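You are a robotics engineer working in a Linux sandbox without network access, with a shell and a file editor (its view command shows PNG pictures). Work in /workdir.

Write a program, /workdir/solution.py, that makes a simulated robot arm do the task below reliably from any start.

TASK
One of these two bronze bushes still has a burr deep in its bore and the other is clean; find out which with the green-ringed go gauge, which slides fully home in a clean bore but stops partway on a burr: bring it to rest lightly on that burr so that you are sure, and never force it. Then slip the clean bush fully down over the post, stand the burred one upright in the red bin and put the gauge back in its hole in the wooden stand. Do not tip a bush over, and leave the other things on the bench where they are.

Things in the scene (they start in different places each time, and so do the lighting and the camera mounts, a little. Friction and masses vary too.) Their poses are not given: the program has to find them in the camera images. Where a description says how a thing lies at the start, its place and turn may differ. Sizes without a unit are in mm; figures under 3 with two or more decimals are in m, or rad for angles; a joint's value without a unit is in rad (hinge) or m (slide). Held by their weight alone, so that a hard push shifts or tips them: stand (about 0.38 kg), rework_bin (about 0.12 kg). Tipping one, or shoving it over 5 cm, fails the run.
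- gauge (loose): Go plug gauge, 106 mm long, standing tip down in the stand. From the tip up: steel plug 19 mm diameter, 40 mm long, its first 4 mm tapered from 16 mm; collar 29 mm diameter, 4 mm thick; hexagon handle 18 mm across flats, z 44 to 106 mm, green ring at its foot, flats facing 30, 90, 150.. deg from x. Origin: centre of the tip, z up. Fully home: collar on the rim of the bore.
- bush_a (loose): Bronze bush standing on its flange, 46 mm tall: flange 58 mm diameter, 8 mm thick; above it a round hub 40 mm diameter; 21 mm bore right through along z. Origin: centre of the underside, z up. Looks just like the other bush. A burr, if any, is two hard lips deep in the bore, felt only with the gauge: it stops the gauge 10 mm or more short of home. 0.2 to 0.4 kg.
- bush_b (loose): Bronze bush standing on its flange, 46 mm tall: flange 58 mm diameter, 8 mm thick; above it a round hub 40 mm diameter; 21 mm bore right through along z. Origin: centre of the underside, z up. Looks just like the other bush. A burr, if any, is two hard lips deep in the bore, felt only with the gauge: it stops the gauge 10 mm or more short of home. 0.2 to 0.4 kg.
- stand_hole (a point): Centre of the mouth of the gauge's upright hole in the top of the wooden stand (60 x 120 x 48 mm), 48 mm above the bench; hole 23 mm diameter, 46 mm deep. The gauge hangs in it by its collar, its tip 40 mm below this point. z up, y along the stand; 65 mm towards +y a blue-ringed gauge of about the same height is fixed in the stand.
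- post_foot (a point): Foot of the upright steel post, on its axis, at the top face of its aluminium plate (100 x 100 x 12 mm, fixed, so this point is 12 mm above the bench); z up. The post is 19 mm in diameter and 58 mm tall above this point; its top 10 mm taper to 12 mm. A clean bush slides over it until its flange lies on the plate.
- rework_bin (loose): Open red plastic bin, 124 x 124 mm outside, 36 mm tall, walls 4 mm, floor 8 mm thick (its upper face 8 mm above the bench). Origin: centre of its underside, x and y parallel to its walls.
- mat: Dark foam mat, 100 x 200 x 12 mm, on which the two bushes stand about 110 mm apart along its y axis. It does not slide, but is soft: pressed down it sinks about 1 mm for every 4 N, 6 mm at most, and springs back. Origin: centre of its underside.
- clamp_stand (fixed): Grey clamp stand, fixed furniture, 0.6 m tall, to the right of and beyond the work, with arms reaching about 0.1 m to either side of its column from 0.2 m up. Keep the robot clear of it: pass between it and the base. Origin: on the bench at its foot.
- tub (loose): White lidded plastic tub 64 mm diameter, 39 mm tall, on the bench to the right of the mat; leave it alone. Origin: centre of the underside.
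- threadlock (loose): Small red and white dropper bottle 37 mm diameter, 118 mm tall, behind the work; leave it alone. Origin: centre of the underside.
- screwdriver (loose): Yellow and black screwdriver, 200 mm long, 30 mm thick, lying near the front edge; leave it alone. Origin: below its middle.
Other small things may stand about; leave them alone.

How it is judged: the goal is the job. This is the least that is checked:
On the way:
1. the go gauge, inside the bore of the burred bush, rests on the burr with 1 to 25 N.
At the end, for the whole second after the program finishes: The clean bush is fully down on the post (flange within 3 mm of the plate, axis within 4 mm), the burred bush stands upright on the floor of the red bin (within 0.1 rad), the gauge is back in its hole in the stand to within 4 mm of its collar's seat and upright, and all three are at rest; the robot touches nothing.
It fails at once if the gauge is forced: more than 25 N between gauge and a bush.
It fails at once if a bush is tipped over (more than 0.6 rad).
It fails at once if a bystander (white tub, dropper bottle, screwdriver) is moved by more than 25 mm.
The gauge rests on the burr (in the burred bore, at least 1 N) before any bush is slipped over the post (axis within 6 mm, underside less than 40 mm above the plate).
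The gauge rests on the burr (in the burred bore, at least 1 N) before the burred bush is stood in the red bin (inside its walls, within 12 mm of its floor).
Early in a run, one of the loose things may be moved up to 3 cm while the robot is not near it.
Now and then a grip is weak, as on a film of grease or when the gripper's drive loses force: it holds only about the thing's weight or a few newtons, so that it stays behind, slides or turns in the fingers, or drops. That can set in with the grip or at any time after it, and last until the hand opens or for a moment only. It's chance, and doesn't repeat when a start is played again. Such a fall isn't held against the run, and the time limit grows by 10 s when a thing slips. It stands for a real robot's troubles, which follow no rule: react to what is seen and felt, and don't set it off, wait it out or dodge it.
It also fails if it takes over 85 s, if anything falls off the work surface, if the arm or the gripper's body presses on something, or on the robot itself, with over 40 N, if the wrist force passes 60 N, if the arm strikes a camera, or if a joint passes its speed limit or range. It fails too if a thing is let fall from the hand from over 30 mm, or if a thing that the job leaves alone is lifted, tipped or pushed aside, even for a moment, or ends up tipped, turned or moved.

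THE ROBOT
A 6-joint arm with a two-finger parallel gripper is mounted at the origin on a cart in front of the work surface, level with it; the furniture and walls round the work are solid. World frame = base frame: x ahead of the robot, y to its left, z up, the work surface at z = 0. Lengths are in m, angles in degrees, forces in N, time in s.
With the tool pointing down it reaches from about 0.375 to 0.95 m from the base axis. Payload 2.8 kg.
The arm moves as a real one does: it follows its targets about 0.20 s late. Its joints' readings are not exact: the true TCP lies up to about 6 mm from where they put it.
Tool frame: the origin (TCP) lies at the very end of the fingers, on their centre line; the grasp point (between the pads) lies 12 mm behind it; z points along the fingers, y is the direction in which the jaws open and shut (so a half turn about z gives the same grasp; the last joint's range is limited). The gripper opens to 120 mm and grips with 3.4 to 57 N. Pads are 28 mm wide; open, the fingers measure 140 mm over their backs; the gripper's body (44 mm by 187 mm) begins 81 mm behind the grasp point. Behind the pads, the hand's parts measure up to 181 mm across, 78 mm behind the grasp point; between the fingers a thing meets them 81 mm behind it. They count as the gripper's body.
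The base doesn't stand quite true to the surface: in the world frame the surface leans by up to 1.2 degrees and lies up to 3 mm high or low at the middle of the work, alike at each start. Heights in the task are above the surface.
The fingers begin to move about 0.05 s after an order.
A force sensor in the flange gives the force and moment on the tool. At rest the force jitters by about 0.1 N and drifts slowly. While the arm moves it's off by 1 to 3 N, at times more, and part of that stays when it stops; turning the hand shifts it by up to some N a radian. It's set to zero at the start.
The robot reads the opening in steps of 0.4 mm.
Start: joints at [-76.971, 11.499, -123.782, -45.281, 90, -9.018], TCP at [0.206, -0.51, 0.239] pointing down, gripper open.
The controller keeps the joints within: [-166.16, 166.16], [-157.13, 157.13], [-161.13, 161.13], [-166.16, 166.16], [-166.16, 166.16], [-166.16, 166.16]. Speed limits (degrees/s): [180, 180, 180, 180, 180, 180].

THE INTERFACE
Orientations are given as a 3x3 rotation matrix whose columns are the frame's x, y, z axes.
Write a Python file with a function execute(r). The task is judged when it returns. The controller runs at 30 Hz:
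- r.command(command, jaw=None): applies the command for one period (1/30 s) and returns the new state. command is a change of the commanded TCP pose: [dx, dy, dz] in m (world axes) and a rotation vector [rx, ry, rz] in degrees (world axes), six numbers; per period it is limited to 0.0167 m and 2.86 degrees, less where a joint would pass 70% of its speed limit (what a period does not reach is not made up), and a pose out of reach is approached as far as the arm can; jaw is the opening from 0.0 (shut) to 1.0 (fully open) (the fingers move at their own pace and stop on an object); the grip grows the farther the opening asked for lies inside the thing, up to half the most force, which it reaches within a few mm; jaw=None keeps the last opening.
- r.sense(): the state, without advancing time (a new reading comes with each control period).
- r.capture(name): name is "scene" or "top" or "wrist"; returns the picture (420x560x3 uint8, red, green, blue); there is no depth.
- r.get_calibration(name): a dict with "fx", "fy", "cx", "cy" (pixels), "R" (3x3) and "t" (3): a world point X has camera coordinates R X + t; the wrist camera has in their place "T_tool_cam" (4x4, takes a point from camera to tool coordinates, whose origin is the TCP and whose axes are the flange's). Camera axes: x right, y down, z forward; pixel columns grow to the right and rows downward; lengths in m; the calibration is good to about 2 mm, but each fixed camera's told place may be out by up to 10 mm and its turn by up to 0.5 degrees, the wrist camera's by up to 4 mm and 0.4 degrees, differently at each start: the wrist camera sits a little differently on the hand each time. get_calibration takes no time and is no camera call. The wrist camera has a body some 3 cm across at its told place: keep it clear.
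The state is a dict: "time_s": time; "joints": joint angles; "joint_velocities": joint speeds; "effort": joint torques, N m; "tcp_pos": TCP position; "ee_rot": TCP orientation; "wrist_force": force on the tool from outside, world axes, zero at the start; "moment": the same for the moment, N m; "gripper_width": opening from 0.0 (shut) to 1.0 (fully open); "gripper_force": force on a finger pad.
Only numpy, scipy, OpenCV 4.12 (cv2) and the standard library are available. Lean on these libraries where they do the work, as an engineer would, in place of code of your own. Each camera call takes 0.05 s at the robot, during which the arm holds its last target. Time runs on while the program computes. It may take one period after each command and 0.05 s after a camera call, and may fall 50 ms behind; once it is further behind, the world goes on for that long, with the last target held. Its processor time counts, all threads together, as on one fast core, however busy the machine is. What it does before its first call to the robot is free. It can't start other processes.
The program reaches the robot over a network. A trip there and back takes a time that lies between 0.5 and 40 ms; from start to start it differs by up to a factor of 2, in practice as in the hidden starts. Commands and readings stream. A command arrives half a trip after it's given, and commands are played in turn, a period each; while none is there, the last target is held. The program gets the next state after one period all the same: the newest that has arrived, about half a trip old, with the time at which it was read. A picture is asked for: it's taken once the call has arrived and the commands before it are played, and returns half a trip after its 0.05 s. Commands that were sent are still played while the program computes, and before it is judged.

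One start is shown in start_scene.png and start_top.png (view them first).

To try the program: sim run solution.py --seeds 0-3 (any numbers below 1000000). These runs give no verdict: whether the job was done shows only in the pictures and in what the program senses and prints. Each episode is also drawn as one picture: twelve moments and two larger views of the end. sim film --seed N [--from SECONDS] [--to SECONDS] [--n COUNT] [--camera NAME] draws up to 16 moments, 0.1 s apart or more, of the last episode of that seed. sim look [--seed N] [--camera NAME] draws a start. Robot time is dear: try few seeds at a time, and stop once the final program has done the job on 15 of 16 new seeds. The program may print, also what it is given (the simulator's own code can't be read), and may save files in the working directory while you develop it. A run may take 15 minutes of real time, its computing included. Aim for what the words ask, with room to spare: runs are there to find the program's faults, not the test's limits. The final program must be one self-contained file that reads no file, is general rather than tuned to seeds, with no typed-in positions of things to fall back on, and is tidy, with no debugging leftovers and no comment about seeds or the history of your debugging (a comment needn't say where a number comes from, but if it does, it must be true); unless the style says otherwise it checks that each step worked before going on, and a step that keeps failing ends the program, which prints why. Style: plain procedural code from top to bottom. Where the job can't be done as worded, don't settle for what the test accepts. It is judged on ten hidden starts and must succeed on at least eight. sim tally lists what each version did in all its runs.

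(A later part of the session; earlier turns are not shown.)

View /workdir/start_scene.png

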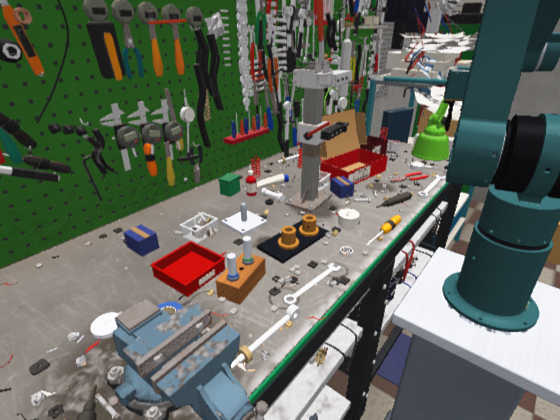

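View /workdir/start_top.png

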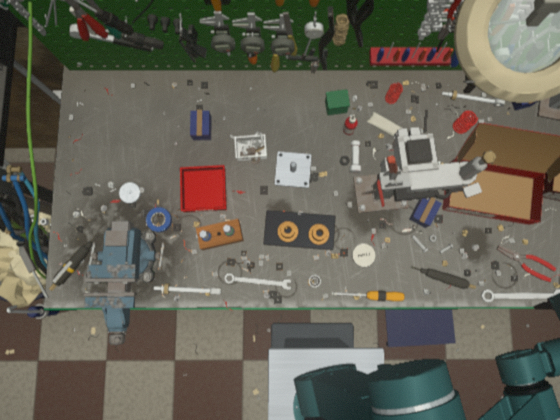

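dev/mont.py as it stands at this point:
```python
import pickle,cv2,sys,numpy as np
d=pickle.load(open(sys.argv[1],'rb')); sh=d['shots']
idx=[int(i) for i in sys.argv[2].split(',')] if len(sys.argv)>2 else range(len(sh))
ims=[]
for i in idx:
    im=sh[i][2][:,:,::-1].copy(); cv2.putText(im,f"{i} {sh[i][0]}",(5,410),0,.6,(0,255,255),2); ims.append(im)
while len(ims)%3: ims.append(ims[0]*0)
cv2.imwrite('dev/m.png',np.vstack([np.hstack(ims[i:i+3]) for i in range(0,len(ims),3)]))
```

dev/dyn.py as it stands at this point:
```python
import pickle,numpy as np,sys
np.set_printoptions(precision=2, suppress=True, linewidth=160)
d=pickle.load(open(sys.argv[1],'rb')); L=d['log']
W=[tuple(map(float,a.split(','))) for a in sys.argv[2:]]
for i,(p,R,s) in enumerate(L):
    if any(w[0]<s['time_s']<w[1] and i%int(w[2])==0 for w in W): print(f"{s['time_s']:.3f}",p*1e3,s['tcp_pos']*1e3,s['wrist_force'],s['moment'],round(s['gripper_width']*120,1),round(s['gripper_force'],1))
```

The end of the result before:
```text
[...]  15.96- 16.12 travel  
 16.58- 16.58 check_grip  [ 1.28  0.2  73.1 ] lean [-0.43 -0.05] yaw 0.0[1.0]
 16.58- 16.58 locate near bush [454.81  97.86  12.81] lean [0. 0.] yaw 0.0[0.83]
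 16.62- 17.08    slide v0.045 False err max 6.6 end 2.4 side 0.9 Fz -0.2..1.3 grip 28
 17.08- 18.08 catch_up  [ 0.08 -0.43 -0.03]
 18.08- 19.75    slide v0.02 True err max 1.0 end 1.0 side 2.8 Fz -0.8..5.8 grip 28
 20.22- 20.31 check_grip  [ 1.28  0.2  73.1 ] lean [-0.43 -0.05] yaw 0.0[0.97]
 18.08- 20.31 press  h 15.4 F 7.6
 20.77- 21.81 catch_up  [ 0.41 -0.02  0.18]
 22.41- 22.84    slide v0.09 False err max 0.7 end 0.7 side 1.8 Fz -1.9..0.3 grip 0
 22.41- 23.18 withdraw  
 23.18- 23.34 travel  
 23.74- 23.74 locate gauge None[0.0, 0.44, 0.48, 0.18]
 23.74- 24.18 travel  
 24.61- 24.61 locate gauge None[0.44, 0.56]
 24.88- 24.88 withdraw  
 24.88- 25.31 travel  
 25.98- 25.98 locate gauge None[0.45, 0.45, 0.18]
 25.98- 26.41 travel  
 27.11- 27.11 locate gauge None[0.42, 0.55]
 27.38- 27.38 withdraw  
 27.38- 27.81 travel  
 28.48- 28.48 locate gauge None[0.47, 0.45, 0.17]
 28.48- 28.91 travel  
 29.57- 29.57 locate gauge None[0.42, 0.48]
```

```bash
cd /workdir; cp dev/r10530.pkl dev/s4.pkl; python3 dev/mont.py dev/s4.pkl 1,2,3,4,9,11,12,13,14; python3 dev/dyn.py dev/s4.pkl 14.3,16,3 20,22.3,2; grep -v "check_grip  $" dev/r5450.txt | cut -c1-150
```

View /workdir/dev/m.png

```text
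14.433 [424.53 269.55 135.22] [423.62 268.69 132.56] [ 5.32  1.54 -0.95] [ 0.05 -0.16  0.06] 17.9 28.5
14.533 [426.59 259.44 135.77] [424.05 269.13 134.03] [ 4.84  2.29 -0.49] [ 0.11 -0.13  0.06] 17.9 28.5
14.633 [430.58 239.9  136.85] [424.73 268.6  135.45] [ 3.7   3.95 -0.98] [ 0.21 -0.02  0.07] 17.9 14.3
14.733 [435.85 214.09 138.28] [429.37 259.1  137.76] [ 4.82  3.57 -1.01] [ 0.18 -0.16  0.06] 17.9 28.5
14.833 [441.76 185.14 139.87] [431.71 239.9  137.27] [ 4.08  2.57 -1.16] [ 0.13 -0.07  0.07] 17.9 28.5
14.933 [447.66 156.18 141.47] [437.19 215.46 138.71] [ 3.99  3.07 -1.83] [ 0.11 -0.13  0.06] 17.9 28.5
15.033 [452.93 130.37 142.9 ] [443.3  188.   140.32] [ 5.13  2.83 -1.78] [ 0.09 -0.14  0.06] 17.9 28.5
15.133 [456.92 110.84 143.97] [449.2  160.5  141.92] [ 5.35  3.42 -2.28] [ 0.04 -0.14  0.07] 17.9 28.5
15.233 [458.98 100.72 144.53] [454.75 136.12 143.73] [ 5.15  1.11 -1.25] [ 0.   -0.13  0.06] 17.9 28.5
15.333 [459.13  99.98 144.57] [459.   117.94 145.34] [ 5.81  1.08 -1.73] [-0.03 -0.15  0.05] 17.9 28.5
15.433 [459.13  99.98 144.57] [461.15 108.34 146.22] [ 4.63  2.25 -0.84] [ 0.01 -0.15  0.06] 17.9 28.5
15.533 [459.13  99.98 144.57] [461.44 104.53 146.28] [ 5.07  2.55 -1.22] [ 0.07 -0.17  0.06] 17.9 28.5
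15.633 [459.13  99.98 144.57] [460.14 102.58 145.3 ] [ 4.28  2.88 -0.62] [ 0.08 -0.11  0.06] 17.9 28.5
15.733 [459.13  99.98 144.57] [459.52 101.47 144.82] [ 4.57  3.03 -1.12] [ 0.08 -0.13  0.06] 17.9 28.5
15.833 [459.13  99.98 144.57] [459.16 100.8  144.53] [ 3.72  3.1  -0.4 ] [ 0.08 -0.11  0.06] 17.9 28.5
15.992 [459.12  99.98 145.17] [458.86 100.26 144.29] [ 4.23  3.33 -1.25] [ 0.09 -0.13  0.06] 17.9 28.5
20.050 [453.6   98.39 102.25] [454.57  98.15 100.89] [2.27 2.38 6.51] [-0.03  0.45  0.07] 17.9 28.5
20.117 [453.6   98.39 102.25] [454.55  98.19 100.94] [1.83 2.76 7.08] [-0.06  0.48  0.06] 17.9 28.5
20.183 [453.6   98.39 102.25] [454.55  98.18 100.9 ] [1.99 2.54 7.13] [-0.04  0.45  0.07] 17.9 28.5
20.308 [453.6   98.39 102.25] [454.53  98.18 100.91] [2.15 2.35 6.98] [-0.05  0.47  0.06] 17.9 28.5
20.375 [453.6   98.39 102.25] [454.55  98.18 100.9 ] [4.33 2.04 2.73] [-0.02 -0.1   0.07] 17.9 0.7
20.442 [453.6   98.39 102.25] [453.83  98.29 100.19] [4.89 3.96 0.44] [ 0.13 -0.11  0.07] 23.9 0.0
20.508 [453.6   98.39 102.25] [453.82  98.39 100.36] [4.8  3.25 0.96] [ 0.09 -0.15  0.07] 25.4 0.1
20.575 [453.6   98.39 102.25] [453.68  98.44 100.8 ] [4.4  2.67 1.01] [ 0.1  -0.11  0.06] 25.8 0.0
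20.642 [453.82  98.5  100.57] [453.83  98.39 101.37] [4.29 2.74 0.77] [ 0.07 -0.12  0.07] 25.8 0.0
20.708 [454.22  98.71  97.46] [453.93  98.43 101.68] [4.02 2.68 1.07] [ 0.1  -0.11  0.06] 26.2 0.0
20.775 [454.43  98.83  95.79] [453.79  98.66 101.51] [3.96 2.9  0.39] [ 0.08 -0.07  0.06] 26.2 0.0
20.842 [454.43  98.83  95.79] [453.96  98.72 101.07] [4.99 2.93 1.83] [ 0.08 -0.16  0.06] 26.2 0.0
20.908 [454.43  98.83  95.79] [452.93  98.62  98.69] [3.19 2.72 0.27] [ 0.08 -0.06  0.06] 26.2 0.0
20.975 [454.43  98.83  95.79] [453.3   98.65  97.55] [3.74 2.73 0.71] [ 0.08 -0.12  0.06] 26.2 0.0
21.042 [454.43  98.83  95.79] [453.05  98.69  96.55] [3.05 3.06 0.81] [ 0.09 -0.07  0.06] 26.2 0.0
21.108 [454.43  98.83  95.79] [453.12  98.72  96.06] [3.57 2.9  1.31] [ 0.09 -0.1   0.06] 26.2 0.0
21.175 [454.43  98.83  95.79] [453.08  98.74  95.75] [3.54 3.29 1.63] [ 0.09 -0.09  0.06] 26.2 0.0
21.242 [454.43  98.83  95.79] [453.1   98.77  95.55] [3.85 2.71 1.58] [ 0.07 -0.11  0.05] 26.2 0.0
21.308 [454.43  98.83  95.79] [453.1   98.78  95.43] [3.92 2.53 1.55] [ 0.08 -0.1   0.04] 26.2 0.0
21.375 [454.43  98.83  95.79] [453.08  98.79  95.35] [3.49 2.78 1.36] [ 0.08 -0.11  0.06] 26.2 0.0
21.442 [454.43  98.83  95.79] [453.11  98.79  95.31] [3.75 2.67 1.43] [ 0.07 -0.11  0.06] 26.2 0.0
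21.508 [454.43  98.83  95.79] [453.09  98.8   95.26] [3.91 3.25 1.33] [ 0.09 -0.11  0.05] 26.2 0.0
21.575 [454.43  98.83  95.79] [453.08  98.78  95.23] [3.81 2.69 1.3 ] [ 0.08 -0.09  0.05] 26.2 0.0
21.642 [454.43  98.83  95.79] [453.11  98.79  95.23] [3.63 2.94 1.1 ] [ 0.09 -0.11  0.06] 26.2 0.0
21.708 [454.43  98.83  95.79] [453.48  98.82  95.35] [4.12 3.21 1.62] [ 0.09 -0.11  0.07] 26.2 0.1
21.775 [454.43  98.83  95.79] [453.99  98.82  95.58] [3.79 2.99 1.32] [ 0.07 -0.09  0.05] 26.2 0.1
21.842 [454.43  98.83  95.79] [454.06  98.81  95.58] [3.73 3.04 1.16] [ 0.08 -0.08  0.06] 26.2 0.1
21.908 [454.43  98.83  95.79] [454.14  98.72  95.65] [3.53 2.05 1.79] [ 0.   -0.06  0.04] 21.3 0.2
21.975 [454.43  98.83  95.79] [454.13  98.68  95.64] [3.54 2.41 1.98] [-0.02  0.05  0.06] 18.3 28.5
22.108 [454.43  98.83  95.79] [454.15  98.69  95.65] [3.84 2.81 1.44] [-0.01  0.08  0.07] 18.3 28.5
22.175 [454.43  98.83  95.79] [454.27  98.9   95.7 ] [4.69 3.47 0.82] [ 0.13 -0.14  0.06] 23.2 0.0
22.242 [454.43  98.83  95.79] [454.25  98.78  95.7 ] [4.65 3.42 0.98] [ 0.09 -0.14  0.06] 34.0 0.0
  0.00-  4.00 swing_in  
  8.76-  8.76 locate near bush [466.48 202.74  12.9 ] lean [0. 0.] yaw 0.0[0, 0.07, 0.8]
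  8.76-  8.76 locate far bush [443.44 115.53  13.73] lean [0. 0.] yaw 0.0[0.06, 0.81]
  8.76-  8.76 locate plate [606.25  52.96   0.34] lean [0. 0.] yaw 9.9[0.97]
  8.76-  8.76 locate stand [425.17 351.77   4.72] lean [0. 0.] yaw 1.4[0.98]
  8.76-  8.76 locate near bush [467.27 200.38  12.95] lean [0. 0.] yaw 0.0[0.77]
  8.76-  8.76 locate far bush [444.19 113.8   14.27] lean [0. 0.] yaw 0.0[0.87]
  8.76-  8.76 locate plate [606.1   54.05   1.78] lean [0. 0.] yaw 9.8[0.75]
  8.76-  8.76 locate stand [421.   352.1   -5.39] lean [0. 0.] yaw 0.7[0.88]
  8.76-  8.76 locate near bush [467.59 203.92  16.9 ] lean [0. 0.] yaw 0.0[0.78]
  8.76-  8.76 locate far bush None[0.0]
  8.76-  8.76 locate plate None[0.0]
  8.76-  8.76 locate stand [424.73 351.42  -4.17] lean [0. 0.] yaw 1.0[0.84]
  8.76-  8.76 calibrate  True [1.82 0.32 0.4 ] [ 0.09 -0.1   0.05] bench [-0.56 -0.9   0.  ] -1.0
  8.76-  8.76 locate stand [424.24 353.05   0.  ] lean [0. 0.] yaw 0.9[0.84]
  8.76-  8.76 locate gauge [424.58 323.63   8.  ] lean [0. 0.] yaw 33.8[0.0, 0.53, 0.97]
  8.76-  9.35 travel  
 10.12- 10.12 locate gauge [424.33 323.51   8.  ] lean [0. 0.] yaw 33.1[0.98]
 10.38- 11.28    slide v0.06 False err max 0.9 end 0.9 side 1.1 Fz -1.6..1.3 grip 0
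 11.28- 12.78 catch_up  [0.52 0.31 0.24]
 12.78- 13.11 close_on gauge [ 0.87  0.35 67.66] lean [-0.12 -0.25] yaw 0.5[0.97]
 13.11- 13.41    slide v0.04 False err max 0.9 end 0.8 side 2.1 Fz -2.5..0.1 grip 28
 13.68- 13.77 check_grip  [ 0.87  0.35 67.66] lean [-0.12 -0.25] yaw 0.5[0.95]
  8.76- 13.77 pick gauge 
 13.77- 14.40    slide v0.045 False err max 1.1 end 0.9 side 1.1 Fz -0.2..1.1 grip 28
 14.73- 14.83 check_grip  [ 0.87  0.35 67.66] lean [-0.12 -0.25] yaw 0.5[0.97]
 13.77- 14.83 withdraw  
 14.97- 15.07 check_grip  [ 0.87  0.35 67.66] lean [-0.12 -0.25] yaw 0.5[0.95]
 14.83- 15.80 travel  
 16.50- 16.50 check_grip  [ 0.87  0.35 67.66] lean [-0.12 -0.25] yaw 0.5[0.94]
 16.50- 16.50 locate near bush [468.08 201.56  12.95] lean [0. 0.] yaw 0.0[0.78]
 16.53- 17.00    slide v0.045 False err max 6.7 end 2.5 side 1.2 Fz -0.4..0.8 grip 28
 17.00- 17.30 catch_up  [-0.18 -0.13 -0.59]
 17.30- 18.97    slide v0.02 True err max 1.1 end 1.1 side 1.6 Fz -0.7..5.9 grip 28
 19.43- 19.52 check_grip  [ 0.87  0.35 67.66] lean [-0.12 -0.25] yaw 0.5[0.92]
 17.30- 19.52 press  h 15.6 F 7.1
 19.82- 20.36    slide v0.045 False err max 1.4 end 1.2 side 2.5 Fz -8.9..0.0 grip 28
 20.69- 20.78 check_grip  [ 0.87  0.35 67.66] lean [-0.12 -0.25] yaw 0.5[0.94]
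 19.82- 20.78 withdraw  
 20.78- 22.08 travel  
 22.48- 22.48 check_grip  [ 0.87  0.35 67.66] lean [-0.12 -0.25] yaw 0.5[0.97]
 22.48- 22.48 locate stand [424.16 353.23   0.  ] lean [0. 0.] yaw 0.9[1.0]
 22.52- 22.98    slide v0.045 False err max 8.4 end 3.6 side 0.9 Fz -0.5..0.9 grip 28
 22.98- 23.75 catch_up  [ 0.08 -0.32 -0.16]
 23.75- 25.82    slide v0.02 False err max 0.3 end 0.2 side 1.2 Fz -0.8..0.8 grip 28
 25.82- 26.42    slide v0.012 True err max 0.8 end 0.5 side 1.6 Fz -1.1..7.0 grip 28
 26.88- 26.98 check_grip  [ 0.87  0.35 67.66] lean [-0.12 -0.25] yaw 0.5[0.97]
 23.75- 26.98 press  h 0.0 F 9.9
 27.32- 27.75    slide v0.09 False err max 1.7 end 0.6 side 0.8 Fz -1.0..0.8 grip 0
 27.32- 28.08 withdraw  
 28.48- 28.48 locate gauge [425.6  324.03   8.  ] lean [0. 0.] yaw 115.7[0.98]
 28.48- 29.42 travel  
 30.07- 30.07 locate far bush [444.23 114.72  13.42] lean [0. 0.] yaw 0.0[0.8]
 30.68- 31.38    slide v0.06 False err max 3.1 end 0.2 side 1.3 Fz -0.2..0.7 grip 0
 31.38- 31.68 catch_up  [ 0.01  0.05 -0.59]
 31.68- 31.97 close_on far bush [ 4.89 -0.06 20.15] lean [-8.09  0.13] yaw 0.0[0.76]
 31.97- 32.27    slide v0.04 False err max 0.5 end 0.5 side 1.7 Fz -5.3..0.7 grip 28
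 32.53- 32.63 check_grip  [ 4.89 -0.06 20.15] lean [-8.09  0.13] yaw 0.0[0.76]
 28.48- 32.63 pick far bush 
 32.63- 32.63 withdraw  
 33.27- 33.37 check_grip  [ 4.89 -0.06 20.15] lean [-8.09  0.13] yaw 0.0[0.74]
 32.63- 34.20 travel  
 34.83- 34.83 check_grip  [ 4.89 -0.06 20.15] lean [-8.09  0.13] yaw 0.0[0.74]
 34.83- 34.83 locate plate [608.34  53.5   -0.45] lean [0. 0.] yaw 9.8[1.0]
 34.87- 35.37    slide v0.045 False err max 7.1 end 3.6 side 1.3 Fz -0.4..0.7 grip 28
 35.37- 35.90 catch_up  [-0.12  0.39 -0.2 ]
 35.90- 38.87    slide v0.02 False err max 0.3 end 0.3 side 1.7 Fz -0.8..1.3 grip 28
 38.87- 39.43    slide v0.012 True err max 0.6 end 0.6 side 3.5 Fz -0.1..6.7 grip 28
 39.90- 39.99 check_grip  [ 4.89 -0.06 20.15] lean [-8.09  0.13] yaw 0.0[0.61, 0.61, 0.6, 0.61, 0.61, 0.61, 0.59]
 35.90- 39.99 press  h 0.4 F 11.0
 40.42- 40.86    slide v0.09 False err max 3.3 end 1.8 side 1.6 Fz -1.3..0.5 grip 0
 40.42- 41.19 withdraw  
 41.62- 41.62 locate far bush [609.73  52.08   9.25] lean [0. 0.] yaw 115.0[0.73, 0.73]
 41.62- 42.55 travel  
 43.05- 43.05 locate near bush [467.46 202.37  13.14] lean [0. 0.] yaw 0.0[0.66, 0.66]
 43.32- 44.02    slide v0.06 False err max 2.7 end 0.4 side 1.4 Fz -0.9..1.2 grip 0
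 44.02- 44.32 catch_up  [ 0.22 -0.33 -0.61]
 44.32- 44.62 close_on near bush [ 4.15 -0.16 20.42] lean [-8.04  0.24] yaw 0.0[0.63]
 44.62- 44.92    slide v0.04 False err max 0.7 end 0.7 side 1.2 Fz -5.2..1.3 grip 28
 45.18- 45.28 check_grip  [ 4.15 -0.16 20.42] lean [-8.04  0.24] yaw 0.0[0.64, 0.64, 0.64, 0.64, 0.64, 0.64, 0.64]
 41.62- 45.28 pick near bush 
 45.28- 45.28 withdraw  
 45.77- 45.86 check_grip  [ 4.15 -0.16 20.42] lean [-8.04  0.24] yaw 0.0[0.64, 0.64, 0.64, 0.63, 0.64, 0.64, 0.63]
 45.28- 46.83 travel  
 47.45- 47.45 check_grip  [ 4.98  0.01 20.16] lean [-8.85  0.09] yaw 0.0[0.62, 0.63, 0.63, 0.61, 0.63, 0.63, 0.63]
 47.45- 47.45 locate bin [566.37 330.85  -0.14] lean [0. 0.] yaw 2.6[0.0, 0.96, 0.54]
 47.45- 47.88 travel  
 48.44- 48.44 check_grip  [ 4.98  0.01 20.16] lean [-8.85  0.09] yaw 0.0[0.63, 0.64, 0.64, 0.64, 0.64, 0.63, 0.48]
 48.44- 48.44 locate bin [566.42 329.48  -0.21] lean [0. 0.] yaw 2.6[0.98]
 48.60- 49.07    slide v0.045 False err max 6.0 end 3.0 side 1.7 Fz -0.1..1.2 grip 28
 49.07- 49.37 catch_up  [ 0.36  0.2  -0.25]
 49.37- 50.83    slide v0.02 False err max 0.4 end 0.2 side 1.2 Fz -0.9..0.5 grip 28
 50.83- 51.47    slide v0.012 True err max 1.3 end 1.3 side 3.1 Fz -0.1..8.3 grip 28
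 51.93- 52.03 check_grip  [ 4.98  0.01 20.16] lean [-8.85  0.09] yaw 0.0[0.64, 0.61, 0.61, 0.62, 0.61, 0.64, 0.6]
 49.37- 52.03 press  h 0.2 F 10.7
 52.51- 52.81    slide v0.09 False err max 3.1 end 3.1 side 1.3 Fz -2.2..0.0 grip 0
 52.51- 53.14 withdraw  
 53.58- 53.58 locate near bush [567.87 329.81   9.24] lean [0. 0.] yaw 115.0[0.62, 0.62]
```

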